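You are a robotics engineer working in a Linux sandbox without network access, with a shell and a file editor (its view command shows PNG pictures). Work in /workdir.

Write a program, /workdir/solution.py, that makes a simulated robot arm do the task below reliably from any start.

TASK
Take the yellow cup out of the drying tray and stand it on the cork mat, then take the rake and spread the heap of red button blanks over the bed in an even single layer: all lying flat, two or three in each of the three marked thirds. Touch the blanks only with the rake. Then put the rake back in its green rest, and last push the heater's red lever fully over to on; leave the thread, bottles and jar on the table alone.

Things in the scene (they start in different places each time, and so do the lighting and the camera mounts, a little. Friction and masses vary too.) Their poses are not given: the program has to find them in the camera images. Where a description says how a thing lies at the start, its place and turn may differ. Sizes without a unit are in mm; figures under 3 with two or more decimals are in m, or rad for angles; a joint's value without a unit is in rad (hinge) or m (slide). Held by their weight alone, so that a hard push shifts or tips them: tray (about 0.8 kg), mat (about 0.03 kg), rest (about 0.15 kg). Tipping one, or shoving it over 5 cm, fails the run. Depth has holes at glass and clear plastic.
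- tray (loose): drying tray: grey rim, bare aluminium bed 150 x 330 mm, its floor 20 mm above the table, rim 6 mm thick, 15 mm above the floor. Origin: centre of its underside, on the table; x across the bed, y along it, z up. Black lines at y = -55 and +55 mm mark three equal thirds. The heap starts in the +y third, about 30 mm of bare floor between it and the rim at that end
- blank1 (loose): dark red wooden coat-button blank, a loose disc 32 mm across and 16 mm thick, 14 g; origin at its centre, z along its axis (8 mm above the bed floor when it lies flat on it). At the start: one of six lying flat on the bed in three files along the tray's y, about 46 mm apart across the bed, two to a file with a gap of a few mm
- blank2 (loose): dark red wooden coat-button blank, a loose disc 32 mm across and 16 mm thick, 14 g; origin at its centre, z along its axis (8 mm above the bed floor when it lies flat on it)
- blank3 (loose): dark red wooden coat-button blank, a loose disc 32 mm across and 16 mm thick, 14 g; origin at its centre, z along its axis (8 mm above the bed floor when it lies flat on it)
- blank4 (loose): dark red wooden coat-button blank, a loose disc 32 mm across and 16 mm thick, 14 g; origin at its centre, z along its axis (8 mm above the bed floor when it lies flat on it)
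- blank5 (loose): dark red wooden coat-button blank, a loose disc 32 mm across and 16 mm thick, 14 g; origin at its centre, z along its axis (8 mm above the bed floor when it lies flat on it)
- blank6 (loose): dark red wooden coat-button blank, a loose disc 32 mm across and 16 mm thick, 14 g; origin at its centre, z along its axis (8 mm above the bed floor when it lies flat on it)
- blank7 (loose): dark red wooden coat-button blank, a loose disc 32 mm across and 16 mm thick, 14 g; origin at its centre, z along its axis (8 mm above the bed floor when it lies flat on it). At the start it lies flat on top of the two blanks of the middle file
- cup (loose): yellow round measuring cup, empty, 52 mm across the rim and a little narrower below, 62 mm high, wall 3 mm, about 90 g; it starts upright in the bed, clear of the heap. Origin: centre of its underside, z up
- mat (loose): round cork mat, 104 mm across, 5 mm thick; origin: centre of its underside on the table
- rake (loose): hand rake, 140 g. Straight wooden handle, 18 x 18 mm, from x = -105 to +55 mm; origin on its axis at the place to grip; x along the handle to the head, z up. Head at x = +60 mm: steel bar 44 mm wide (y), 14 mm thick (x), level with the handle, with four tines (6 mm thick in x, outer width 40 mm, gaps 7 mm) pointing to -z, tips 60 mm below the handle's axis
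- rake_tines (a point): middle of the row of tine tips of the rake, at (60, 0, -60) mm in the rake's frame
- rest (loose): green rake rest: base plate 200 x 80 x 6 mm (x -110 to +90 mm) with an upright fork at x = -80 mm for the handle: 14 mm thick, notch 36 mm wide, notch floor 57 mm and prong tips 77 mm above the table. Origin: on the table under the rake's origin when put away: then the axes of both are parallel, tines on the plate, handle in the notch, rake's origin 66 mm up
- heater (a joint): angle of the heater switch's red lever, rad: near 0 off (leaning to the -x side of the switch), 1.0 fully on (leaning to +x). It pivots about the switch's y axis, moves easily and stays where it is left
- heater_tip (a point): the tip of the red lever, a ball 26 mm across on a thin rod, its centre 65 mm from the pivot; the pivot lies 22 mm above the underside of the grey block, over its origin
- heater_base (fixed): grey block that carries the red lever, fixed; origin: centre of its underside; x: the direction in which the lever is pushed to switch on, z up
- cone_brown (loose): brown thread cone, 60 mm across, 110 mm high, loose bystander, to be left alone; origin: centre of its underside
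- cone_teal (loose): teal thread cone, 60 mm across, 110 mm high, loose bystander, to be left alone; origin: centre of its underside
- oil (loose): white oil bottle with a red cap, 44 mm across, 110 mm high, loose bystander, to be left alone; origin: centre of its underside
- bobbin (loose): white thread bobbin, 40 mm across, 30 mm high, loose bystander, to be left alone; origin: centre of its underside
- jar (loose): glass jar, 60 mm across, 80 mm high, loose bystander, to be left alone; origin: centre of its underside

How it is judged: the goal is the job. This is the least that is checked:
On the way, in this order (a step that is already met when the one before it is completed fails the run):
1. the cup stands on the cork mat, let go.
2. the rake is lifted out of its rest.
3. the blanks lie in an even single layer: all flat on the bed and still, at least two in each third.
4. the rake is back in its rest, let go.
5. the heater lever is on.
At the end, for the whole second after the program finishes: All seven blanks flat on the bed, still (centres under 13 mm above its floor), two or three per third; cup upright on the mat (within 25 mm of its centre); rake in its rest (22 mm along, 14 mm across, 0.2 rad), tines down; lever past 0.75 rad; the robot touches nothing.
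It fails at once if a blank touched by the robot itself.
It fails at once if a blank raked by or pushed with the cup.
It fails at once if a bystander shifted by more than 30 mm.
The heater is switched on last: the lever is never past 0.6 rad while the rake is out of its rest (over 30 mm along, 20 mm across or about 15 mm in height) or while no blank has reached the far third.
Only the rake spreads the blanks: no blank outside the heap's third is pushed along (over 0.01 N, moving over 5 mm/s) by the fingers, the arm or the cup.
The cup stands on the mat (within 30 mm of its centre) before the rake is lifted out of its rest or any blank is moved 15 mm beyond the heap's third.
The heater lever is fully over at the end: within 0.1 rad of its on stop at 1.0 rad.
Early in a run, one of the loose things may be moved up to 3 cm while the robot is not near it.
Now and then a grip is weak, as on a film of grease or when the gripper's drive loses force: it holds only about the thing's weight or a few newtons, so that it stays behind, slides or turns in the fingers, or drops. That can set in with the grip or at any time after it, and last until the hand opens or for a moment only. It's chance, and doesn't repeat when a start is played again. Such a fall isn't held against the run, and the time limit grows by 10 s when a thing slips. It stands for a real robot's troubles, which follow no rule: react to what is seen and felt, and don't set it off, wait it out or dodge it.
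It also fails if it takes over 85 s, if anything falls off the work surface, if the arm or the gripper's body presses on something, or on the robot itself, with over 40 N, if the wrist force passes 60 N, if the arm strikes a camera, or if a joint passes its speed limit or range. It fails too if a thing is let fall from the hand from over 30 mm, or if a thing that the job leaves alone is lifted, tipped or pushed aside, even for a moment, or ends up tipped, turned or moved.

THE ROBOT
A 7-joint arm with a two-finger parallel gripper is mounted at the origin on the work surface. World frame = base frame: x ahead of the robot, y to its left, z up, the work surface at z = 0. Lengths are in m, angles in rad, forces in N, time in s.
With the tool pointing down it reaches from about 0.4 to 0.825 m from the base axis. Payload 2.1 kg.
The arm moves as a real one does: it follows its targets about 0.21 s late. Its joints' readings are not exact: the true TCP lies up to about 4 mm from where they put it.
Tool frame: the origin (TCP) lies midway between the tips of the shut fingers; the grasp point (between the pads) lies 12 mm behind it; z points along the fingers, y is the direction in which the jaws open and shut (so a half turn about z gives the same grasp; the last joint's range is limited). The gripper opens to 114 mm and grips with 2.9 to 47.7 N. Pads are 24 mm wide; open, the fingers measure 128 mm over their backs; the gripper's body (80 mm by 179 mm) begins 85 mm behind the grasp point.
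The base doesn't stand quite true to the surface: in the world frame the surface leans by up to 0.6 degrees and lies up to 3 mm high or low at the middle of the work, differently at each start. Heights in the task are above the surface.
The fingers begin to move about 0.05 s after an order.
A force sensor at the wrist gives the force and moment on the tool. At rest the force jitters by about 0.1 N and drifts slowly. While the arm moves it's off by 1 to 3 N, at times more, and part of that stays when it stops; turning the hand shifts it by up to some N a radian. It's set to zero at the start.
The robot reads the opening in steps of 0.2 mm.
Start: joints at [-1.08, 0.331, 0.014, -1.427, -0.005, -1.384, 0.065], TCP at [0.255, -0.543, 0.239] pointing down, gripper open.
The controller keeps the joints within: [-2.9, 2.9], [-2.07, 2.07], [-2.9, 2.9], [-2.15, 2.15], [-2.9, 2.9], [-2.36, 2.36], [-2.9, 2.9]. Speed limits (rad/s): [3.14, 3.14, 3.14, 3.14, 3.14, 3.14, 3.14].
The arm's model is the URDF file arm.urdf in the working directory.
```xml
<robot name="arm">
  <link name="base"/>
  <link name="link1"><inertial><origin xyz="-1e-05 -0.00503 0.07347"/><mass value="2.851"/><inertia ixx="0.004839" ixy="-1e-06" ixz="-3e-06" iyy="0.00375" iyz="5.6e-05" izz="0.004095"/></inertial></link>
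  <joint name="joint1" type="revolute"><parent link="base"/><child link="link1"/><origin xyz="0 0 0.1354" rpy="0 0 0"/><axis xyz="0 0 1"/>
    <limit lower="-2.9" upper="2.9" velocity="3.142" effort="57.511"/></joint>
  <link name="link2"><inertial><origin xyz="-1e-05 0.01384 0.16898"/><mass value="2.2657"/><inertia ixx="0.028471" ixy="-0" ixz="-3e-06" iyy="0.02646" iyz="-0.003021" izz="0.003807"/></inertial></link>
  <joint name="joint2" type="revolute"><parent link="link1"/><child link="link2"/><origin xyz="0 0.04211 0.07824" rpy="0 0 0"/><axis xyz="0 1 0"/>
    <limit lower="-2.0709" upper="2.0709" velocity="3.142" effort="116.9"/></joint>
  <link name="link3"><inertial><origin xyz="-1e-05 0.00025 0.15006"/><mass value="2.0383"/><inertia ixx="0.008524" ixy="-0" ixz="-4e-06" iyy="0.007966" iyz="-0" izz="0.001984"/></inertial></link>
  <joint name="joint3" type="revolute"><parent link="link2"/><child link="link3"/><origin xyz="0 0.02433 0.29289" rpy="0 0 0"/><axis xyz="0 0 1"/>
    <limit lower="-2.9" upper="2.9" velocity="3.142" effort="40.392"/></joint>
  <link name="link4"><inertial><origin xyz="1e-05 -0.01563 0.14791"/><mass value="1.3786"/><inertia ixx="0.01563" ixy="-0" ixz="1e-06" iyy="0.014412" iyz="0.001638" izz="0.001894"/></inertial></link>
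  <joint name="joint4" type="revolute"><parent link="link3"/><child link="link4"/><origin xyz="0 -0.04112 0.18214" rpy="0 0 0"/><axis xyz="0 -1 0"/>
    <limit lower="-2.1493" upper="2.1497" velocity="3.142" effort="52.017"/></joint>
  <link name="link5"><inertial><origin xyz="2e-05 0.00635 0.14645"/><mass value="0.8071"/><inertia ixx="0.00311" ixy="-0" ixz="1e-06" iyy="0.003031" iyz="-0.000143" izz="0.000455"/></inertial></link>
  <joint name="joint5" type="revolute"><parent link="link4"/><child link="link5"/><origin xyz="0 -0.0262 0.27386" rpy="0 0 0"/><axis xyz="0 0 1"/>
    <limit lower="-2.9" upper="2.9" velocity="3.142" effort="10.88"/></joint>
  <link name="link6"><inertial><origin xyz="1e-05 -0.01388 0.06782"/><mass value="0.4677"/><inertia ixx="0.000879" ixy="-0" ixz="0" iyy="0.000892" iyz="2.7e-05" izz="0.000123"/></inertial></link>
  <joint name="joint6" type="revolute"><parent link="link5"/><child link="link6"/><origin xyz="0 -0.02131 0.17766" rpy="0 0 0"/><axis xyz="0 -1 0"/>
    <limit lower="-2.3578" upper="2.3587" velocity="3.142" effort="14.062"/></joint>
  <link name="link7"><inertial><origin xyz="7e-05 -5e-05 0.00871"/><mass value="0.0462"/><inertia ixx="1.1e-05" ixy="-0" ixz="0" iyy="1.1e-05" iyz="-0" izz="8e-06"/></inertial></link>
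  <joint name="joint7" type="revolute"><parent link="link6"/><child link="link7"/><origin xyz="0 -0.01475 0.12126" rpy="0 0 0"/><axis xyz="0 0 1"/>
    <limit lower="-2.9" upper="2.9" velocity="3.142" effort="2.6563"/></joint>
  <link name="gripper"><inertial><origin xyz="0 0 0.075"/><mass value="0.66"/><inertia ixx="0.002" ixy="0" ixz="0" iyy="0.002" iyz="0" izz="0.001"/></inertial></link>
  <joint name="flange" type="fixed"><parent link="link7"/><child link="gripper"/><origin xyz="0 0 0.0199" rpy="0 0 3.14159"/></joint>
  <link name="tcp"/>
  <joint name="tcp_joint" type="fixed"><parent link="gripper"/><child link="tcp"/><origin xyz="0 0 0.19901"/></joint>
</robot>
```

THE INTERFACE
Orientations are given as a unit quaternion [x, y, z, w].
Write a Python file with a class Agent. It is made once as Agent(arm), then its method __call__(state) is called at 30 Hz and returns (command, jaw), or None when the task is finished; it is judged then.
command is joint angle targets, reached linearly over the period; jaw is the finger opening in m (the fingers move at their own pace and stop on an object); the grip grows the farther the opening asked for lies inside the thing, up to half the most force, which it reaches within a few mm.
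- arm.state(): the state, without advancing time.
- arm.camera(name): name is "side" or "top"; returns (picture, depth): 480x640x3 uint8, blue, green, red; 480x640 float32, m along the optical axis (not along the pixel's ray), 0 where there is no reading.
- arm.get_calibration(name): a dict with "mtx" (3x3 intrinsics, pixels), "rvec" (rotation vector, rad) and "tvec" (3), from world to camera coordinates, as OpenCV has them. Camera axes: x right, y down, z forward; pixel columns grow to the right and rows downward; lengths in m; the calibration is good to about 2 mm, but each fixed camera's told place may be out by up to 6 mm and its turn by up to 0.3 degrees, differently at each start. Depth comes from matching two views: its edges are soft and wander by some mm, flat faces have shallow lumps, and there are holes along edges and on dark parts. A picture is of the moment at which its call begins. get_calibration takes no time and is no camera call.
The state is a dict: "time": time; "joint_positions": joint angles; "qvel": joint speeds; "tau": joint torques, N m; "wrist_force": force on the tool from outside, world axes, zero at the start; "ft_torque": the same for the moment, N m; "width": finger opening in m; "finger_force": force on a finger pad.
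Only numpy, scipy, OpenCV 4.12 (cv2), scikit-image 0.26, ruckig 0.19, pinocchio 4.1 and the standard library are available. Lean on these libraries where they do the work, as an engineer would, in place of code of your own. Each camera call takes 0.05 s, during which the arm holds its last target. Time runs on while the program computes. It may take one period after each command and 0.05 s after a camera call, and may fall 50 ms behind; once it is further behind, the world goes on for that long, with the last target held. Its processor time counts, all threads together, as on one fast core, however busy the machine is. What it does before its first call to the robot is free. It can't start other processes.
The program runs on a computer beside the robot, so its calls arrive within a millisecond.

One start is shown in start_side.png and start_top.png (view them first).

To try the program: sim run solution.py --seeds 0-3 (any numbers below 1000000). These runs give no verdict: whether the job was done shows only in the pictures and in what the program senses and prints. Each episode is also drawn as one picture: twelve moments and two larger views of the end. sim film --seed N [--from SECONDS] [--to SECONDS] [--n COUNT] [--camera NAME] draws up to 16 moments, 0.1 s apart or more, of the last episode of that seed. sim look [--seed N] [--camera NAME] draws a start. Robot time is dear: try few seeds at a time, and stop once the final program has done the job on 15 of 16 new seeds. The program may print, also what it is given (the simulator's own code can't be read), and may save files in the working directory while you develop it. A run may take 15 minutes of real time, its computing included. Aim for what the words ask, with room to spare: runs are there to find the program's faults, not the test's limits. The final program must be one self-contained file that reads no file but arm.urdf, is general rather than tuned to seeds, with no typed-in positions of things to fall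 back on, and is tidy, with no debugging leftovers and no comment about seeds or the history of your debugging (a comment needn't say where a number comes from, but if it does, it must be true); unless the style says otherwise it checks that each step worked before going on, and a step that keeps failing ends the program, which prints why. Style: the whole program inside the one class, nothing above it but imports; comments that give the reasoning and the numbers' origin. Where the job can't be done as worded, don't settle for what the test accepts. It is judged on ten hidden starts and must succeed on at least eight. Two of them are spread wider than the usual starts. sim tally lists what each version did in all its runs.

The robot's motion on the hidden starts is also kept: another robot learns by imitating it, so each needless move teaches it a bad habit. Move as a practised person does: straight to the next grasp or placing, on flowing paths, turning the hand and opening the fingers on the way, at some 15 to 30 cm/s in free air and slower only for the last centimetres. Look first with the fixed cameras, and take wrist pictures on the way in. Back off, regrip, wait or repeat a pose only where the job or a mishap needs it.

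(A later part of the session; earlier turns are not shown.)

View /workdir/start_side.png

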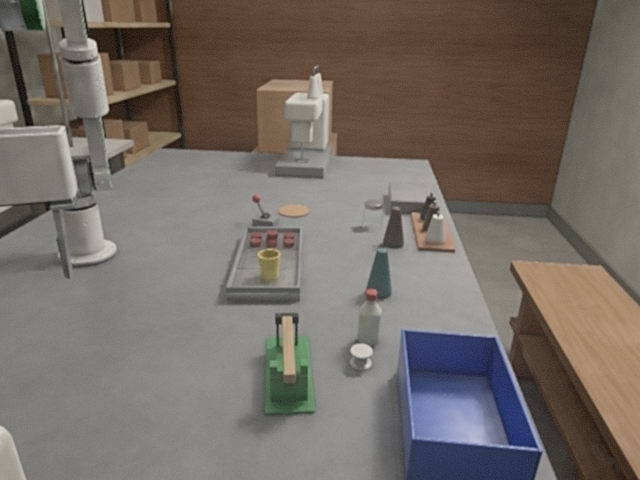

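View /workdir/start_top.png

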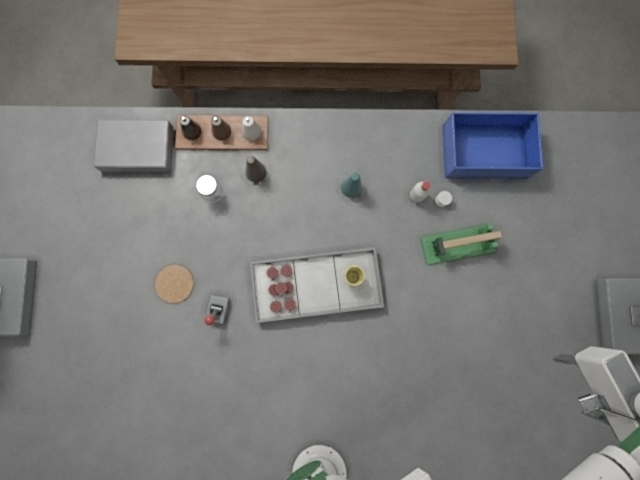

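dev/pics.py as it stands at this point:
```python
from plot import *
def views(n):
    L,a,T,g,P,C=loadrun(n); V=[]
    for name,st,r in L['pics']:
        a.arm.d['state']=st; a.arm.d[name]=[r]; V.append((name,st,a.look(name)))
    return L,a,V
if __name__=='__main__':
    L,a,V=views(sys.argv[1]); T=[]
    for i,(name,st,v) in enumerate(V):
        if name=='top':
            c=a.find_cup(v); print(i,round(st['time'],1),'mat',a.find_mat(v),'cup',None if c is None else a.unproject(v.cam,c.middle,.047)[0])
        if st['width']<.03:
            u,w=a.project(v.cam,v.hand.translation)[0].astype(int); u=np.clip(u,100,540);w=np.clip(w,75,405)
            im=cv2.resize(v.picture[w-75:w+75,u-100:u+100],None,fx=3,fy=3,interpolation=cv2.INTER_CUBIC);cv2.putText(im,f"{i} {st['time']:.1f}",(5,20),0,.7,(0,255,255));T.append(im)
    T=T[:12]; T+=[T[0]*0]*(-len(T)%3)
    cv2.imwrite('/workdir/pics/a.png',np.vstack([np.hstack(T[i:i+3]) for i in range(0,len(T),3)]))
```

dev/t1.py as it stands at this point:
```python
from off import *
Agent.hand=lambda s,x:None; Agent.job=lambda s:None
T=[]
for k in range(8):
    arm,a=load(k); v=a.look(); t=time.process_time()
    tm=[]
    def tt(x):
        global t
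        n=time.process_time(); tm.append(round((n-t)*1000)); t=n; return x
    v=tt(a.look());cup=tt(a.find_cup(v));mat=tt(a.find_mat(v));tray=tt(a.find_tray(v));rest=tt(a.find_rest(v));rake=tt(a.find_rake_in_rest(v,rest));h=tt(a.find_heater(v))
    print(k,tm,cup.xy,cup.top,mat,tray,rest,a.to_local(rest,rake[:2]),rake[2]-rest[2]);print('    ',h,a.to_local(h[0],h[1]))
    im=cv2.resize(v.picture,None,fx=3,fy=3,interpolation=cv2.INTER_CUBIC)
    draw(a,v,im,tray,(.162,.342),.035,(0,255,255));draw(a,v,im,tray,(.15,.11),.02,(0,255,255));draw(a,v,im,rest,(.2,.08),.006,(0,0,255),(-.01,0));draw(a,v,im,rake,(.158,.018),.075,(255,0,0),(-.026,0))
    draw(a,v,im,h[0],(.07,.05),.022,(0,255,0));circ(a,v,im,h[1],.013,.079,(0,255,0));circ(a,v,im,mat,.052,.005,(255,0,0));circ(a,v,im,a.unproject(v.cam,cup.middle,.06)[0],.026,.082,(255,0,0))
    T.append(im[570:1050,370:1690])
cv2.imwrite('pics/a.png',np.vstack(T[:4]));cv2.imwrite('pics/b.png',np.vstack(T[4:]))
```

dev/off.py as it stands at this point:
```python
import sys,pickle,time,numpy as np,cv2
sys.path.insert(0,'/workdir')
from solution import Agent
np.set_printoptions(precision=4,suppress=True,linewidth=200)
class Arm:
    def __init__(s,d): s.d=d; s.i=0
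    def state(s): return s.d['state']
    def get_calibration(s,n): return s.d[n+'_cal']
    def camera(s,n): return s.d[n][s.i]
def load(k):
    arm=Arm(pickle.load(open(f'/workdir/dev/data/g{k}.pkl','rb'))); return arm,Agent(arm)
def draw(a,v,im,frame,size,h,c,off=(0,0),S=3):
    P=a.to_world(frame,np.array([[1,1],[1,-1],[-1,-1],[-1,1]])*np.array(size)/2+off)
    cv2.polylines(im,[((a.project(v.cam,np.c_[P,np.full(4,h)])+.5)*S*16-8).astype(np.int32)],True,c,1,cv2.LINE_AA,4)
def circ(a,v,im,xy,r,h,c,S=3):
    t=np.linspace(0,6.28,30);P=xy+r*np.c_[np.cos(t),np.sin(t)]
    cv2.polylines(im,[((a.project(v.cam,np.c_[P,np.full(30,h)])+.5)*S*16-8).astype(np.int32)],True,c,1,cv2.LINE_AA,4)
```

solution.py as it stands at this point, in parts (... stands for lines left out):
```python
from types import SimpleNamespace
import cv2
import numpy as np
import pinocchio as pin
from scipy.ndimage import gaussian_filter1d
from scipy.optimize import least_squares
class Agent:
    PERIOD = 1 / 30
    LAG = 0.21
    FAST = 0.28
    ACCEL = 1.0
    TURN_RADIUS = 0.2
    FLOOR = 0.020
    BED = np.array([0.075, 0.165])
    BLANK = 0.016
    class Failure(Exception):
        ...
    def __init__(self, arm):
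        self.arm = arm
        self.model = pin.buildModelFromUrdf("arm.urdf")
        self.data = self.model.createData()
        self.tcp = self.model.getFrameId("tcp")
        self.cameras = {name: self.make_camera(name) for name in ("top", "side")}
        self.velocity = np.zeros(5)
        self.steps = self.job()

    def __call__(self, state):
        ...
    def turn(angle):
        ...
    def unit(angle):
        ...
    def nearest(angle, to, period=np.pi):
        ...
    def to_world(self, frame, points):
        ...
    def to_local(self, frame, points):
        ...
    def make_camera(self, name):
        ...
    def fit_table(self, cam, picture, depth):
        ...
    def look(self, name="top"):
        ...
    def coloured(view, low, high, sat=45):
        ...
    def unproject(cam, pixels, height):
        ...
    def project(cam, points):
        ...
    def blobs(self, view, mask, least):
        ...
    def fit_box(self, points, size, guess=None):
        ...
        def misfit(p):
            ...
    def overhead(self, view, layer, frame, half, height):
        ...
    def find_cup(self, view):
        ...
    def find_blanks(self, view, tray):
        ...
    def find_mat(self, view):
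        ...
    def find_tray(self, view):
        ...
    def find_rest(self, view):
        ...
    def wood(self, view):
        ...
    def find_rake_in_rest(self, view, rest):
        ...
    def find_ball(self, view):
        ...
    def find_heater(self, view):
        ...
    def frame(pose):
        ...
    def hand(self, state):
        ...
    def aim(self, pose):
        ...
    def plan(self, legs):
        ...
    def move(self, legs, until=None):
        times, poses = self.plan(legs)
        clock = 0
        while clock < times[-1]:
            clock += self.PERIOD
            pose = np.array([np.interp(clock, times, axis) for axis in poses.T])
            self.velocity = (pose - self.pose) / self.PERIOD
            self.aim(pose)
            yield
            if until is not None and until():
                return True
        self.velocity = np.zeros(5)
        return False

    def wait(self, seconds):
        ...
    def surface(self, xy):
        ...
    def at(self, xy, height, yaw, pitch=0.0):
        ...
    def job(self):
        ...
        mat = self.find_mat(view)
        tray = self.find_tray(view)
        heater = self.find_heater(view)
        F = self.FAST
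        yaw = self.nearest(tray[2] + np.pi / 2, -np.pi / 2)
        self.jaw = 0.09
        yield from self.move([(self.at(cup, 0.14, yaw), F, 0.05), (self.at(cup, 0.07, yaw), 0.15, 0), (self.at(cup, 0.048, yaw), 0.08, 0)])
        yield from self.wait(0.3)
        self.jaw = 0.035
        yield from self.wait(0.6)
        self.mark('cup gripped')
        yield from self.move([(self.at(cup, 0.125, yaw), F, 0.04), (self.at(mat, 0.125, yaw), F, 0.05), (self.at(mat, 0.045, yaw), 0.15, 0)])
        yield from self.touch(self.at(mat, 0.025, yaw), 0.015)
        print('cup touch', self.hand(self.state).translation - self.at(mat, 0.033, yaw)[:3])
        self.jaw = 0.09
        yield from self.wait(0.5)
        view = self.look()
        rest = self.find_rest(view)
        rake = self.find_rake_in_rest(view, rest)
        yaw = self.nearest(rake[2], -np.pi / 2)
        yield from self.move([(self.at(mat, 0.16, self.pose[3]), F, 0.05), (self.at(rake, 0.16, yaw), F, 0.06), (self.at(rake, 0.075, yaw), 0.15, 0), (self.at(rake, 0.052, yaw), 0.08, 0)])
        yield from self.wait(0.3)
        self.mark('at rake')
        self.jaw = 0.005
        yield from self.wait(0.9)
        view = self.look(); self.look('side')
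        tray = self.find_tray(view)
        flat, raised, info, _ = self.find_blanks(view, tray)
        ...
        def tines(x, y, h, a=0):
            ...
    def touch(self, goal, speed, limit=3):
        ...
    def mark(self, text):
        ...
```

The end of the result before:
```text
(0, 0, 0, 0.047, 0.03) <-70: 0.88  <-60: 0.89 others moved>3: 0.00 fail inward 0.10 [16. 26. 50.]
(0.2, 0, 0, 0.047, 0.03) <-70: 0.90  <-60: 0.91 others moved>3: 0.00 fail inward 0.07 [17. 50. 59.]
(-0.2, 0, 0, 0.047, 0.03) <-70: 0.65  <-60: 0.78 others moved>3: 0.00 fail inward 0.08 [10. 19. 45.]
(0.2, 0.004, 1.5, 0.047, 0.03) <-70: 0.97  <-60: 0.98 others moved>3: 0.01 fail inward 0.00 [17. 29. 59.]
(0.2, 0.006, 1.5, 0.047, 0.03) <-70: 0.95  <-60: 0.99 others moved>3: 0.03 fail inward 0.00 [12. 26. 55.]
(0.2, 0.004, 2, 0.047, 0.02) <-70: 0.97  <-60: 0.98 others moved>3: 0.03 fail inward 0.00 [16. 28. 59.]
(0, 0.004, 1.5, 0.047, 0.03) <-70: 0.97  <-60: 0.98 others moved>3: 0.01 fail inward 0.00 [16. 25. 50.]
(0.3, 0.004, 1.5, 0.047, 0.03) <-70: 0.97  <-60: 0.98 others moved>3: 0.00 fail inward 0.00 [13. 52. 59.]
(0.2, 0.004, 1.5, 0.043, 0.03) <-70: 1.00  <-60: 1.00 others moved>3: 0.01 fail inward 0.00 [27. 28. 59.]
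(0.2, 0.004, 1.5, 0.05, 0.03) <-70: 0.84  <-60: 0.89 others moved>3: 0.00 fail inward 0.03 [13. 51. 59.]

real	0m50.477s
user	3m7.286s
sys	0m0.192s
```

```bash
cd /workdir; sim film --seed 1 --from 0 --to 7.5 --n 16 --camera top; sim film --seed 0 --from 0 --to 7.5 --n 16 --camera top
```

```text
picture: /workdir/pics/part_0_1.png
picture: /workdir/pics/part_1_0.png
```

View /workdir/pics/part_0_1.png

View /workdir/pics/part_1_0.png

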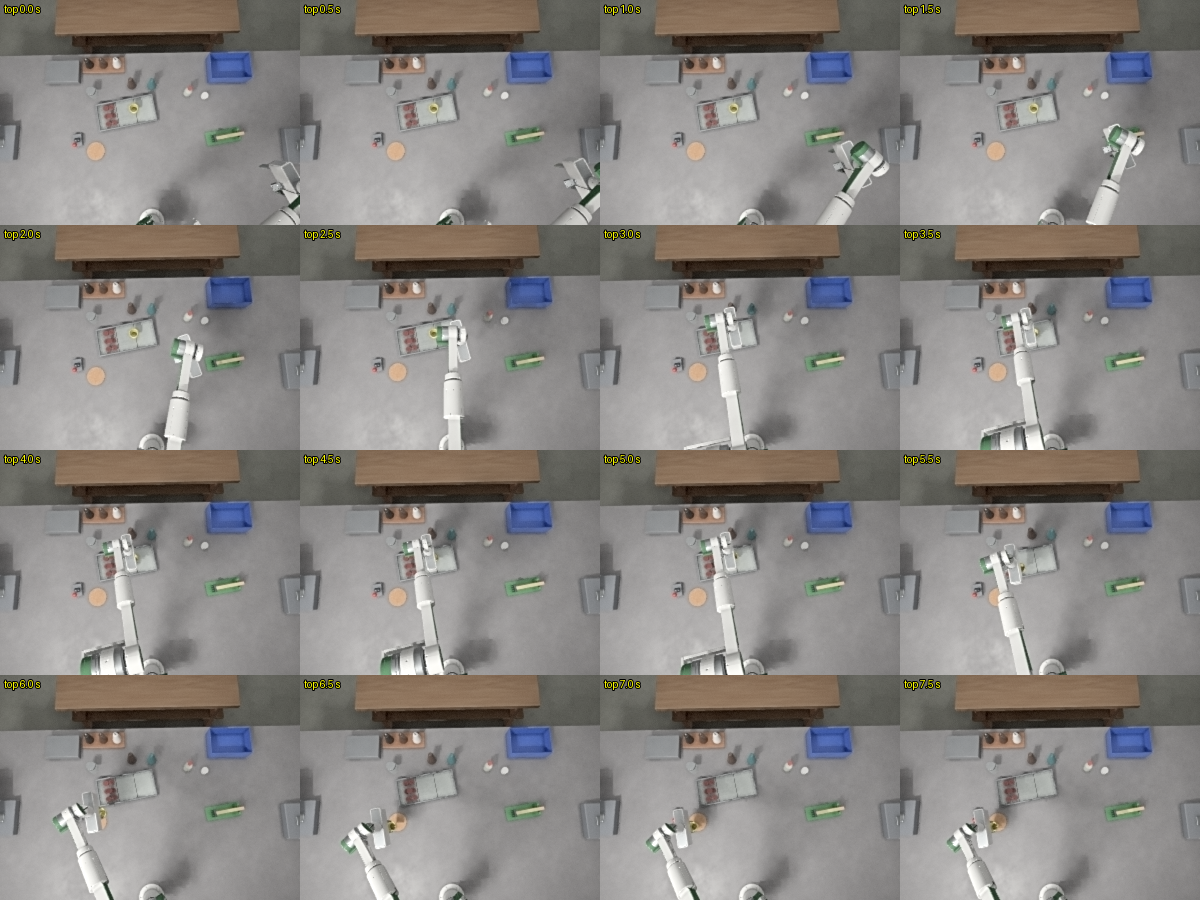

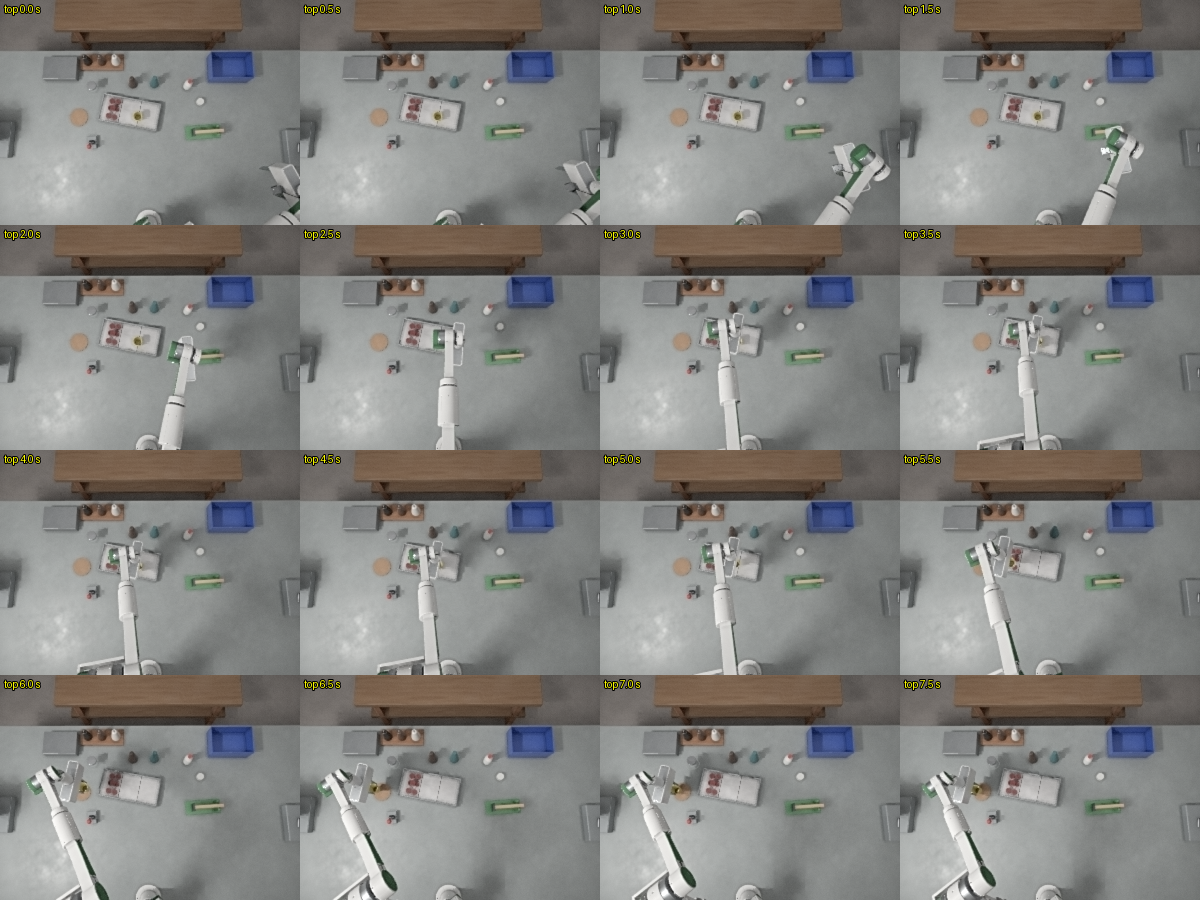

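```bash
cd /workdir; cat > dev/t3.py <<'E'
from pics import *
for n in sys.argv[1:]:
    L,a,V=views(n); _,_,T,g,P,C=loadrun(n)
    w=g('width'); M=g('ft_torque'); F=g('wrist_force'); held=(abs(w-.018)<.002)&(g('finger_force')>10)&(P[:,2]>.075); free=(w>.03)&(g('finger_force')<1)
    Y=C[:,3]
    t0=T[held][0]
    m1=held&(T<t0+1.4)&(T>t0+.4); m0=free&(T<t0)&(T>t0-2.2)
    print('M',M[m1].mean(0)-M[m0].mean(0),'F',F[m1].mean(0)-F[m0].mean(0))
    for name,st,v in V:
        if abs(st['width']-.018)>.002: continue
        H=v.hand; ax=H.rotation[:,0]*np.sign(H.rotation[1,0]); R=np.c_[ax,np.cross([0,0,1],ax),[0,0,1]]
        if name=='top':
            xy=H.translation[:2]; fr=np.r_[xy,np.arctan2(ax[1],ax[0])]
            h=H.translation[2]+.014-(v.cam.plane@np.r_[xy,1])
            o=a.overhead(v,np.float32(v.picture)@np.float32([-1,0,1]),fr,np.array([.12,.03]),h+.002)
            g2=a.overhead(v,np.float32(v.picture)@np.float32([0,-1,1]),fr,np.array([.12,.03]),h+.002)
            m=(o>22)&(g2>5)&(g2<o*.75); wd=m.sum(1); ok=(wd>15)&(wd<27); c=(m*(np.arange(61)-30)).sum(1)/np.maximum(wd,1)
            print(name,round(st['time'],1),xy,'rows',np.nonzero(ok)[0][[0,-1]]-120 if ok.any() else None,ok.sum(),'lat',np.percentile(c[ok],[10,50,90]) if ok.any() else None, 'w',np.median(wd[ok]))
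        else:
            m=a.coloured(v,8,24,40)&(v.depth>0); p=(v.cam.centre+v.cam.rays[m]*v.depth[m,None]-H.translation-[0,0,.014])@R
            p=p[(abs(p[:,1])<.025)&(np.linalg.norm(p,axis=1)<.13)]
            c=p.mean(0); k=np.ones(len(p),bool)
            for i in range(4):
                c=p[k].mean(0); d=np.linalg.svd((p[k]-c)[:,[0,2]],full_matrices=False)[2][0]; d*=np.sign(d[0]); r=(p-c)[:,[0,2]]@[-d[1],d[0]]; k=abs(r)<.015
            s=(p[k]-c)[:,[0,2]]@d
            print(name,round(st['time'],1),len(p),k.sum(),'pitch',np.degrees(np.arctan2(d[1],d[0])).round(1),'z0',round((c[2]-c[0]*d[1]/d[0])*1000,1),'tail',((c[[0,2]]+d*np.percentile(s,5))*1000).round(1),'c',(c*1000).round(1), np.median(v.hue[m]))
E
python3 dev/t3.py 2e0f e94e
```

```text
M [-0.0368  0.0157  0.0003] F [-0.1348 -0.5159 -1.5925]
top 13.8 [ 0.4938 -0.312 ] rows [40 50] 11 lat [-7. -7. -7.] w 17.0
side 13.8 606 592 pitch 2.8 z0 12.2 tail [-101.1    7.3] c [-43.7  -3.6  10.1] 11.0
top 15.2 [ 0.4942 -0.312 ] rows [49 50] 2 lat [-6.5 -6.5 -6.5] w 16.0
side 15.3 524 499 pitch 2.7 z0 10.6 tail [-103.     5.8] c [-37.7  -2.3   8.9] 11.0
top 17.9 [0.6727 0.1866] rows [-94 -10] 85 lat [-7. -6. -5.] w 19.0
side 18.0 154 149 pitch 4.3 z0 9.0 tail [-93.9   2. ] c [-30.7  -1.1   6.7] 11.0
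top 29.1 [ 0.4958 -0.3093] rows [40 49] 9 lat [-6.5 -6.5 -6.5] w 16.0
side 29.2 533 499 pitch 2.0 z0 10.3 tail [-101.3    6.7] c [-37.5  -2.4   8.9] 11.0
M [-0.0154  0.0131 -0.0023] F [-0.2774 -0.1707 -2.2253]
top 13.9 [ 0.4556 -0.4148] rows None 0 lat None w nan
side 13.9 789 768 pitch 1.3 z0 7.5 tail [-114.2    5. ] c [-52.6  -4.7   6.3] 15.0
top 15.3 [ 0.4555 -0.4147] rows None 0 lat None w nan
side 15.4 873 818 pitch 1.6 z0 6.8 tail [-113.1    3.6] c [-50.5  -4.8   5.4] 15.0
top 18.6 [0.6401 0.2416] rows [-98  -1] 98 lat [1. 1. 4.] w 21.0
side 18.6 148 141 pitch 3.5 z0 4.4 tail [-105.7   -2. ] c [-28.2  -4.7   2.7] 15.0
top 30.4 [ 0.4582 -0.4118] rows None 0 lat None w nan
side 30.4 840 771 pitch 1.5 z0 6.9 tail [-113.2    4. ] c [-50.3  -4.9   5.6] 15.0
numpy/_core/fromnumeric.py:3860: RuntimeWarning: Mean of empty slice.
  return _methods._mean(a, axis=axis, dtype=dtype,
numpy/_core/_methods.py:144: RuntimeWarning: invalid value encountered in scalar divide
  ret = ret.dtype.type(ret / rcount)
```

```bash
cd /workdir; cp solution.py dev/v1.py; python3 - <<'E'
s=open('solution.py').read()
a=s.index("        yield from self.wait(0.3)\n        self.jaw = 0.035"); b=s.index('    def touch')
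s=s[:a]+'''        for h in (0.040,0.048,0.054,0.060,0.066,0.072,0.077):
            yield from self.move([(self.at(cup, h, yaw), 0.1, 0)])
            yield from self.wait(0.3)
            self.jaw=0.035
            yield from self.wait(0.45)
            self.mark(f'h {h}')
            if h==0.048:
                for j in (0.046,0.048,0.0485):
                    self.jaw=j
                    yield from self.wait(0.25)
                    self.mark(f'  jaw {j}')
            self.jaw=0.062
            yield from self.wait(0.15)

'''+s[b:]
open('dev/probe.py','w').write(s)
E
sim run dev/probe.py --seeds 3
```

```text
seed 3: ran (13.1 s)
  peaks (forces smoothed over 0.04 s; joint_speed as a share of its limit): {'wrist_N': 1.08, 'joint_speed': 0.26}
  printed:
    4.17 h 0.04 0.049862 23.850264601559275 [-0.32 -0.35  0.19] [-0.009  0.012 -0.008]
    5.30 h 0.048 0.04893 23.850289402304586 [ 0.21 -0.21 -1.93] [ 0.     0.005 -0.006]
    5.57   jaw 0.046 0.04893 23.850725769182596 [ 0.26 -0.3  -1.68] [-0.002 -0.002  0.004]
    5.83   jaw 0.048 0.04893 23.8506208988818 [ 0.45 -0.43 -1.68] [-0.015  0.004  0.01 ]
    6.10   jaw 0.0485 0.04893 23.412088826294273 [ 0.33 -0.38 -1.7 ] [-0.01  -0.005  0.004]
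    7.20 h 0.054 0.049396 23.761214363202896 [-0.15 -0.19 -0.5 ] [ 0.013  0.015 -0.003]
    8.30 h 0.06 0.049862 23.84999195296819 [ 0.28 -0.36 -0.85] [-0.007 -0.024  0.017]
    9.43 h 0.066 0.049862 23.850178184928197 [ 0.03 -0.14 -0.82] [0.    0.005 0.003]
    10.53 h 0.072 0.050328 5.664973345658382 [ 0.18 -0.34 -0.5 ] [ 0.008 -0.02  -0.   ]
    11.63 h 0.077 0.049396 23.85003512831119 [ 0.18 -0.43 -0.88] [ 0.014 -0.044 -0.001]
seed 3 drawn, picture: /workdir/pics/film_11_3.png
1 run
```

```bash
cd /workdir; cat > solution.py <<'E'
from collections import deque
from itertools import product
from types import SimpleNamespace

import cv2
import numpy as np
import pinocchio as pin
from scipy.optimize import least_squares
from scipy.spatial.distance import cdist


class Agent:
    """Stands the cup on the mat, rakes the blanks even, puts the rake away and switches the heater on.

    The job is one generator that yields once per control period, so that it reads from top to bottom.
    Depth is noisy and its edges wander, so it serves to fit the table and to tell things apart; places
    come from colour outlines, cast onto the heights that the task gives.

    A pose is (x, y, z, yaw, pitch), a frame on the table is (x, y, yaw), a height is above the table, and
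    a leg of a path is (pose, top speed, length over which the corner at that pose is rounded).
    """

    PERIOD = 1 / 30
    HOLD = 0.05                      # the arm holds its target this long during a camera call
    FAST, NEAR, CREEP = 0.28, 0.13, 0.02   # free air, last centimetres, feeling for a contact
    ACCEL = 1.0                      # keeps the lagging arm within about 5 mm of its path
    TURN_ARM = 0.2                   # a turn of the hand counts as travel at this radius: 1.4 rad/s at most
    UP, MIDWAY, OVER, GATE = 1, 2, 3, 4    # places of the waypoints in a route()
    MARGIN = 0.025                   # room kept above and beside whatever is passed
    FIRM = 12.0                      # N on a pad: half of what a sound grip gives

    FLOOR = 0.020                    # height of the tray's bed
    BED = np.array([0.075, 0.165])   # half its size
    LINE = 0.055                     # the marks between the thirds
    RADIUS = 0.016                   # of a blank; also its thickness
    LOW, HIGH = 0.006, 0.023         # tine tips above the bed: to push flat blanks, and to pass over them
    MAT = 0.005                      # thickness of the mat
    CUP_GRIP = 0.028                 # fingertips above the cup's foot: 13 mm clear of the tray's rim
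    RAKE_AXIS = 0.066                # height of the handle's axis in the rest
    TINES = np.array([0.06, 0, -0.06])
    # Fingertips in the rake's frame. The wrist moment puts its balance point about 2 cm towards the
    # head; held there, its weight does not twist it between the pads.
    RAKE_GRIP = np.array([0.018, 0, -0.014])
    LEVER, PIVOT = 0.065, 0.022      # the ball's distance from the pivot; the pivot's height
    LEAN = 0.5                       # the lever's 1 rad of travel lies evenly about upright

    class Failure(Exception):
        """The job cannot go on; the text says why."""

    class Mishap(Exception):
        """A slip or a bump, after which the step is tried again."""

    def __init__(self, arm):
        self.arm = arm
        self.model = pin.buildModelFromUrdf("arm.urdf")
        self.data = self.model.createData()
        self.tcp = self.model.getFrameId("tcp")
        self.cameras = {name: self.make_camera(name) for name in ("top", "side")}
        self.forces = deque(maxlen=30)
        self.velocity = np.zeros(5)
        self.offset = np.zeros(2)    # where the arm finds a thing, less where the top camera sees it
        self.held = None
        self.tray = self.mat = self.rest = None
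        self.steps = self.job()

    def __call__(self, state):
        self.state = state
        self.forces.append(state["wrist_force"])
        try:
            next(self.steps)
        except StopIteration:
            self.say("done")
            return None
        except (self.Failure, self.Mishap) as why:
            self.say(f"stopped: {why}")
            return None
        return self.q.copy(), self.jaw

    def say(self, text):
        print(f"{self.state['time']:.1f} s: {text}")

    def need(self, thing, name):
        if thing is None:
            raise self.Failure(f"cannot see the {name}")
        return thing

    # ------------------------------------------------------------------ the job

    def job(self):
        self.q = np.array(self.state["joint_positions"], float)
        self.jaw = self.state["width"]
        self.pose = self.pose_of(self.hand(self.state))
        view = self.survey()
        view = yield from self.move_cup(view)
        yield from self.use_rake(view)
        yield from self.switch_on()

    def survey(self):
        """Find everything while the arm is still out of the way."""
        view, side = self.look("top"), self.look("side")
        # Each camera's table is out by up to 6 mm, the true one by 3 mm: average the two, and believe
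        # only a part of the height they give at the middle of the work.
        self.table = (view.cam.plane + side.cam.plane) / 2
        self.tray = self.need(self.find_tray(view), "tray")
        self.table[2] -= 0.6 * self.surface(self.tray)
        # The cup's yellow and the cork's orange are close, and the light shifts both.
        cup = self.need(self.cup_blob(view, 16), "cup")
        mat = self.need(self.mat_blob(view, 19), "mat")
        self.cup_hue = (cup.hue + mat.hue) / 2
        self.mat = self.need(self.find_mat(view), "mat")
        self.rest = self.need(self.find_rest(view), "rake rest")
        self.heater = self.need(self.find_heater(view), "heater switch")
        # Later side views of the cup are read against this one, which cancels that camera's errors.
        seen, cup = self.cup_from_side(side), self.need(self.find_cup(view), "cup")
        self.side_bias = None if seen is None else seen - np.r_[cup.xy, cup.base]
        self.obstacles = self.find_obstacles(view)
        return view

    def move_cup(self, view):
        """Return, on the way to the rake, the view that shows the cup standing on the mat."""
        released = None
        for tries_left in range(5, -1, -1):
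            cup = self.need(self.find_cup(view), "cup")
            self.update("mat", self.find_mat(view))
            if not cup.upright:
                raise self.Failure("the cup lies on its side")
            if np.linalg.norm(cup.xy - self.mat) < 0.018:    # 25 mm is allowed
                break
            if not tries_left:
                raise self.Failure("the cup does not get onto the mat")
            try:
                released = None
                yield from self.pick_cup(cup)
                released = yield from self.set_cup()
                self.jaw = 0.08
                goal = self.holding_rake(self.rake_home(), self.rake_grip(self.rest[2]))
                yield from self.move(self.route(goal, rise=0.04, drop=0.035), upto=self.MIDWAY)
            except self.Mishap as what:
                self.say(what)
                yield from self.step_aside(0.06)
            view = self.look("top")
        if released is not None:
            # The jaws centred the cup, so along their line it marks where the hand really was. That is
            # the direction across the bed, in which the rake has least room.
            across = self.unit(released[3] + np.pi / 2)
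            self.offset = across * np.clip((released[:2] - cup.xy) @ across, -0.014, 0.014)
        self.obstacles = np.vstack([self.obstacles, [np.r_[cup.xy + 0.026 * self.unit(a), 0.067] for a in range(6)]])
        return view

    def pick_cup(self, cup):
        self.jaw = 0.09    # 19 mm to spare on each side, for up to 12 mm of camera and arm error
        yaw = self.nearest(self.tray[2] + np.pi / 2, self.pose[3])    # jaws across the bed, away from the heap
        goal = self.at(cup.xy, cup.base + self.CUP_GRIP, yaw)
        legs = self.route(goal, rise=0, drop=0.055)
        yield from self.move(legs, upto=self.GATE)
        legs = legs[self.GATE + 1:]
        # The arm now hides the cup from above; the side camera tells whether it has been moved.
        foot = self.cup_foot()
        if foot is not None and 0.008 < np.linalg.norm(foot[:2] - cup.xy) < 0.05:
            self.say("the cup has been moved")
            goal = self.at(foot, cup.base + self.CUP_GRIP, yaw)
            legs = [(self.raised(goal, 0.05), self.NEAR, 0.01), (goal, self.NEAR, 0)]
        yield from self.move(legs)
        view = yield from self.grip("cup", 0.049)
        self.update("mat", self.find_mat(view))
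        # The 11 mm below its foot make up, with the margin, the 34 mm it can slide without falling.
        self.held.parts = [(np.array([0, 0, self.CUP_GRIP + 0.011]), 0.026)]

    def set_cup(self):
        """Carry the cup to the mat, feel it down and let go; return the hand's pose there."""
        goal = self.at(self.mat, self.MAT + self.CUP_GRIP, self.pose[3])
        yield from self.move(self.route(goal, rise=0.02, drop=0.055), upto=self.GATE)
        foot, hand = self.cup_foot(), self.hand(self.arm.state()).translation
        slid = 0 if foot is None else self.seen_from[2] - self.surface(hand) - self.CUP_GRIP - foot[2]
        if slid > 0.008:
            self.say(f"the cup has slid {slid * 1000:.0f} mm")
        yield from self.lower(goal, early=np.clip(slid, 0, 0.034) if slid > 0.008 else 0)
        released = self.pose_of(self.hand(self.state))
        yield from self.let_go(0.08)
        return released

    def use_rake(self, view):
        """Spread the blanks and put the rake away; ends on the way to the lever."""
        even = False
        for _ in range(9):
            try:
                if self.held is None:
                    self.update("rest", self.find_rest(view))
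                    rake = self.need(self.find_rake(view), "rake")
                    if even and rake.in_rest:
                        return
                    view = yield from self.pick_rake(rake)
                    # A rake picked up after a fall goes to the rest first: only a grip taken there
                    # tells the height of the tines to a millimetre or two.
                    if rake.in_rest and not even:
                        yield from self.spread(view)
                        even = True
                yield from self.put_rake_away()
                if even:
                    self.jaw = 0.05
                    yield from self.move(self.route(self.lever_path()[0], rise=0.03, drop=0.03), upto=self.MIDWAY)
                else:
                    yield from self.step_aside(0.12)
            except self.Mishap as what:
                self.say(what)
                if self.held is None:
                    yield from self.step_aside(0.14)
            view = self.look("top")
        raise self.Failure("the rake keeps slipping, or does not go back into its rest")

    def rake_home(self):
        return self.at(self.rest, self.RAKE_AXIS, self.rest[2])

    def rake_grip(self, yaw):
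        """The hand in the rake's frame: of its two half turns, the nearer one that the last joint allows."""
        def cost(half_turn):
            stops = ((yaw, self.pose), (self.rest[2], self.rest))
            twist = max(abs(self.nearest(a + half_turn - np.arctan2(p[1], p[0]), 0, 2 * np.pi)) for a, p in stops)
            return abs(self.nearest(yaw + half_turn - self.pose[3], 0, 2 * np.pi)) + 10 * (twist > 2.6)
        return self.placement(np.r_[self.RAKE_GRIP, min((0, np.pi), key=cost), 0], roll=np.pi)

    def holding_rake(self, rake, grip=None):
        """The hand's pose that gives the rake this pose."""
        pose = self.pose_of(self.placement(rake) * (self.held.grip if grip is None else grip))
        pose[4] = np.clip(pose[4], -0.8, 0.8)    # beyond this the gripper's body would meet the fork
        return pose

    def pick_rake(self, rake):
        if not rake.upright:
            raise self.Failure("the rake has fallen over and cannot be gripped tines down")
        grip = self.rake_grip(rake.frame[2])
        goal = self.holding_rake(self.at(rake.frame, rake.height, rake.frame[2], rake.pitch), grip)
        if goal[2] - self.surface(goal) < rake.blanks_beside + 0.006:
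            raise self.Failure("the rake cannot be picked up without touching a blank")
        self.jaw = 0.06
        yield from self.move(self.route(goal, rise=0, drop=0.035))
        view = yield from self.grip("rake", 0.018)
        self.set_rake_grip(grip)
        self.held.seen = self.rake_in_hand()
        return view

    def set_rake_grip(self, grip):
        self.held.grip = grip
        self.held.parts = [(grip.actInv(np.array(point)), radius) for point, radius in
                           ((self.TINES, 0.022), ((-0.05, 0, -0.009), 0.02), ((-0.105, 0, -0.009), 0.01))]

    def rake_moved(self):
        """Whether the rake has slid or turned in the fingers; if so, take note of how it now hangs."""
        seen = self.rake_in_hand()
        if seen is None or self.held.seen is None:
            return False
        along, up, pitch = seen - self.held.seen
        # Limits of about twice the scatter that a rake held still shows between rest and tray.
        if abs(along) < 0.02 and abs(up) < 0.009 and abs(pitch) < 0.12:
            return False
        pads = np.r_[self.RAKE_GRIP[0], 0, 0]
        shift = self.placement(np.r_[pads + [along * (abs(along) > 0.01), 0, up], 0, pitch])
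        self.set_rake_grip((shift * self.placement(np.r_[-pads, 0, 0])).inverse() * self.held.grip)
        return True

    def check_rake(self):
        if self.rake_moved():
            raise self.Mishap("the rake has moved in the fingers")
        if self.state["finger_force"] < self.FIRM:
            raise self.Mishap("the grip on the rake has gone weak")

    def put_rake_away(self):
        legs = self.route(self.holding_rake(self.rake_home()), rise=0.03, drop=0.04)
        if np.linalg.norm(legs[-1][0][:2] - self.pose[:2]) > 0.03:
            yield from self.move(legs, upto=self.OVER)
        moved = self.rake_moved()
        goal = self.holding_rake(self.rake_home())
        # The handle must be over the notch before it passes the prongs, 20 mm above its seat.
        gate = [(self.raised(goal, 0.04), self.NEAR, 0.01)] if self.pose[2] > goal[2] + 0.02 else []
        yield from self.lower(goal, early=0.012 * moved, legs=gate)
        yield from self.let_go(0.05)

    def spread(self, view):
        """Rake until the blanks lie even; ends above the rest, from where the whole bed is in view."""
        for tries_left in range(7, -1, -1):
            self.update("tray", self.find_tray(view))
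            flat, raised = self.find_blanks(view)
            if not raised and len(flat) != 7:
                raise self.Failure(f"only {len(flat)} blanks are to be seen on the bed")
            if not raised and self.is_even(flat):
                self.say(f"blanks per third: {self.count(flat)}")
                return
            if not tries_left:
                raise self.Failure("the blanks do not come to lie even")
            strokes = self.heap_strokes(flat, raised)
            if not strokes:
                self.say(f"touching up: {self.count(flat)} flat per third, {len(raised)} not flat")
                yield from self.halt()
                strokes = [self.flatten_stroke(flat, raised[0]) if raised else self.push_stroke(flat)]
            for stroke in strokes:
                yield from self.sweep(stroke)
            yield from self.move(self.route(self.holding_rake(self.rake_home()), rise=0.02, drop=0.04), upto=self.OVER)
            view = self.look("top")

    def sweep(self, stroke):
        poses = [self.holding_rake(self.rake_on_bed(point, stroke)) for point in stroke.points]
        from_rest = np.linalg.norm(self.pose[:2] - self.rest[:2]) < 0.05
        legs = self.route(poses[0], rise=0.025 if from_rest else 0.015, drop=0.025)
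        if from_rest:
            # A weak grip shows as soon as it bears the weight, and is best dealt with over the rest.
            yield from self.move(legs, upto=self.UP)
            self.check_rake()
            legs[:self.UP + 1] = [None] * (self.UP + 1)
        yield from self.move(legs, upto=self.OVER)
        self.check_rake()
        legs = [legs[self.GATE], (poses[0], self.NEAR, 0.004)] + [(pose, stroke.speed, 0.01) for pose in poses[1:]]
        # Blanks need only a fraction of a newton, so a low limit catches tines on the rim or on a blank.
        # Backing off as the tines rise keeps them from tipping the last blank up.
        back = (poses[-2] - poses[-1]) / np.linalg.norm((poses[-2] - poses[-1])[:2])
        legs[-1] = (poses[-1], stroke.speed, 0)
        try:
            yield from self.move(legs, limit=6)
        except self.Mishap:
            if self.held is not None:
                self.rake_moved()
            raise
        self.ease = 0.004 * back

    def rake_on_bed(self, point, stroke):
        """The rake's pose with the middle of its tines at this point of the bed."""
        yaw = self.tray[2] + stroke.facing
        tines = self.at(self.to_world(self.tray, point), self.FLOOR + stroke.height, yaw)
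        return tines - np.r_[self.TINES[0] * self.unit(yaw), self.TINES[2], 0, 0]

    def lever_path(self):
        """Fingertip poses from behind the ball to just short of the lever's stop, and one beyond it."""
        yaw = self.nearest(self.heater[2] + np.pi / 2, self.pose[3])    # push with the flat back of a finger
        # The tips follow the ball's arc so as not to rub: 20 mm behind its centre (its radius and one
        # finger) and 11 mm below it, which still clears the rod.
        arc = [(self.LEVER * np.sin(a) - 0.02, self.PIVOT + self.LEVER * np.cos(a) - 0.011)
               for a in (-self.LEAN, -0.2, 0.1, 0.38, self.LEAN)]
        arc = [np.add(arc[0], [-0.012, 0.002])] + arc[:-1] + [np.add(arc[-1], [0.02, 0])]
        return [self.at(self.to_world(self.heater, [x, 0]), height, yaw) for x, height in arc]

    def switch_on(self):
        self.jaw = 0
        for _ in range(3):
            path = self.lever_path()
            try:
                legs = self.route(path[0], rise=0, drop=0.03)[:-1] + [(path[0], self.NEAR, 0.008)]
                legs += [(pose, 0.08, 0.008) for pose in path[1:-1]] + [(path[-1], self.CREEP, 0)]
                # The lever itself takes about 2 N; its stop is what pushes back harder.
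                at_stop = yield from self.move(legs, limit=14, feel=(-self.unit(self.heater[2]), 5))
            except self.Mishap as what:
                self.say(what)
                at_stop = False
            back = self.pose - np.r_[0.015 * self.unit(self.heater[2]), 0, 0, 0]
            yield from self.move([(back, self.NEAR, 0.01), (self.raised(back, 0.06), self.FAST, 0)], limit=30)
            yield from self.wait(0.1)
            if at_stop and self.lever_is_over(self.look("side")):
                return
            self.say("the lever is not fully over")
        raise self.Failure("the heater's lever does not go over")

    def update(self, name, found):
        """Keep the last sighting of a thing that is hidden just now."""
        if found is not None:
            setattr(self, name, found)

    # ------------------------------------------------------------------ choosing strokes (tray's frame)

    def count(self, blanks, shifts=(0, 0)):
        lines = np.add([-self.LINE, self.LINE], shifts)
        return np.bincount(np.digitize(blanks[:, 1], lines), minlength=3).tolist()

    def is_even(self, blanks):
        """Two or three in each third, even if the lines are 8 mm from where they seem to be."""
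        return all(set(self.count(blanks, shifts)) <= {2, 3} for shifts in product((-0.008, 0.008), repeat=2))

    def stroke(self, points, across, height, speed):
        """A stroke with the row of tines square to `across`, the handle on the side where it has room."""
        now = self.pose_of(self.placement(self.pose, roll=np.pi) * self.held.grip.inverse())[3] - self.tray[2]
        facing = self.nearest(across, now)
        stroke = SimpleNamespace(points=np.array(points), facing=facing, height=height, speed=speed)
        path = np.linspace(stroke.points[0], stroke.points[-1], 12)
        handle = np.vstack([path - back * self.unit(facing) for back in np.arange(0, 0.17, 0.02)])
        tall = self.obstacles[self.obstacles[:, 2] > self.FLOOR + height + 0.035, :2]    # fingertips pass 46 mm up
        stroke.room = cdist(self.to_world(self.tray, handle), tall).min(initial=1)
        return stroke

    def heap_strokes(self, flat, raised):
        """Three strokes for the heap as it starts; none if the blanks lie otherwise.

        The top blank is swept into the middle third, one outer file follows it, and the other goes to
        the far third. The long stroke comes last because it ends nearest to the rest.
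        """
        files = [flat[flat[:, 0] * side > 0.025] for side in (-1, 1)]
        if len(raised) != 1 or len(flat) != 6 or self.count(flat)[2] != 6 or any(len(f) != 2 for f in files):
            return []
        entry = (flat[:, 1].max() + self.RADIUS + self.BED[1]) / 2    # midway between heap and rim

        def draw(file, end):
            # Of two blanks pushed in line, the front one veers off the way it leans. A short swerve
            # inwards makes that outwards, where the rim holds it; the tines then run 32 mm from the
            # rim, which is between the two even when they come to lie side by side.
            rear, front = file[np.argsort(-file[:, 1])]
            side, x = np.sign(rear[0]), min(abs(rear[0]), 0.048)
            swerve = np.clip(1.5 * (0.004 - abs(front[0]) + abs(rear[0])), 0, 0.01)
            touch = rear[1] + self.RADIUS + 0.003
            points = [(x, entry), (x, touch), (x - swerve, touch - 0.03), (0.043, max(end, 0.02)), (0.043, end)]
            stroke = self.stroke(np.array(points[:4 + (end < 0.02)]) * [side, 1], np.pi / 2, self.LOW, 0.13)
            stroke.swerve = swerve
            return stroke

        # The ends leave the rear blank 30 mm inside the far third, or 40 mm inside the middle one.
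        long = [draw(file, -0.066) for file in files]
        far = min((0, 1), key=lambda i: long[i].swerve + 10 * max(0, 0.035 - long[i].room))
        # Pushed off slowly a blank tips onto its rim; at this speed it lands flat.
        x = (raised[0].xy[0] + np.median(flat[:, 0])) / 2
        knock = self.stroke([(x, entry), (x, 0.02)], np.pi / 2, self.HIGH, 0.26)
        strokes = [knock, draw(files[1 - far], 0.034), long[far]]
        if min(stroke.room for stroke in strokes) < 0.018:
            raise self.Failure("something tall stands in the way of the rake's handle")
        return strokes

    def flatten_stroke(self, flat, blank):
        """A brisk stroke above the flat blanks that sends this one to where there is room to fall."""
        best, lowest = None, np.inf
        for heading in np.radians(np.arange(0, 360, 15)):
            way = self.unit(heading)
            landing = blank.xy + np.outer([0.03, 0.045, 0.06, 0.075], way)
            crowding = np.maximum(0.036 - cdist(landing, flat).min(axis=1, initial=1), 0)
            crowding += np.maximum(abs(landing) - self.BED + self.RADIUS, 0).sum(axis=1)
            stroke = self.stroke([blank.xy - 0.045 * way, blank.xy + 0.055 * way], heading, self.HIGH, 0.24)
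            cost = crowding @ [3, 3, 2, 1] + 0.02 * abs(way[0]) + 10 * max(0, 0.03 - stroke.room)
            if blank.axle is not None:    # on its rim it falls only when pushed along its axle
                cost += 0.5 * (1 - abs(way @ blank.axle))
            if cost < lowest:
                best, lowest = stroke, cost
        return best

    def unevenness(self, along):
        """How far blanks at these places along the bed (last axis) have yet to go to lie well."""
        along = np.sort(along, axis=-1)
        bands = np.array([[-0.125, -0.075], [-0.035, 0.035], [0.075, 0.149]])    # 20 mm clear of the lines
        costs = []
        for counts in ((3, 2, 2), (2, 3, 2), (2, 2, 3)):
            low, high = np.repeat(bands, counts, axis=0).T
            out = abs(along - np.clip(along, low, high))
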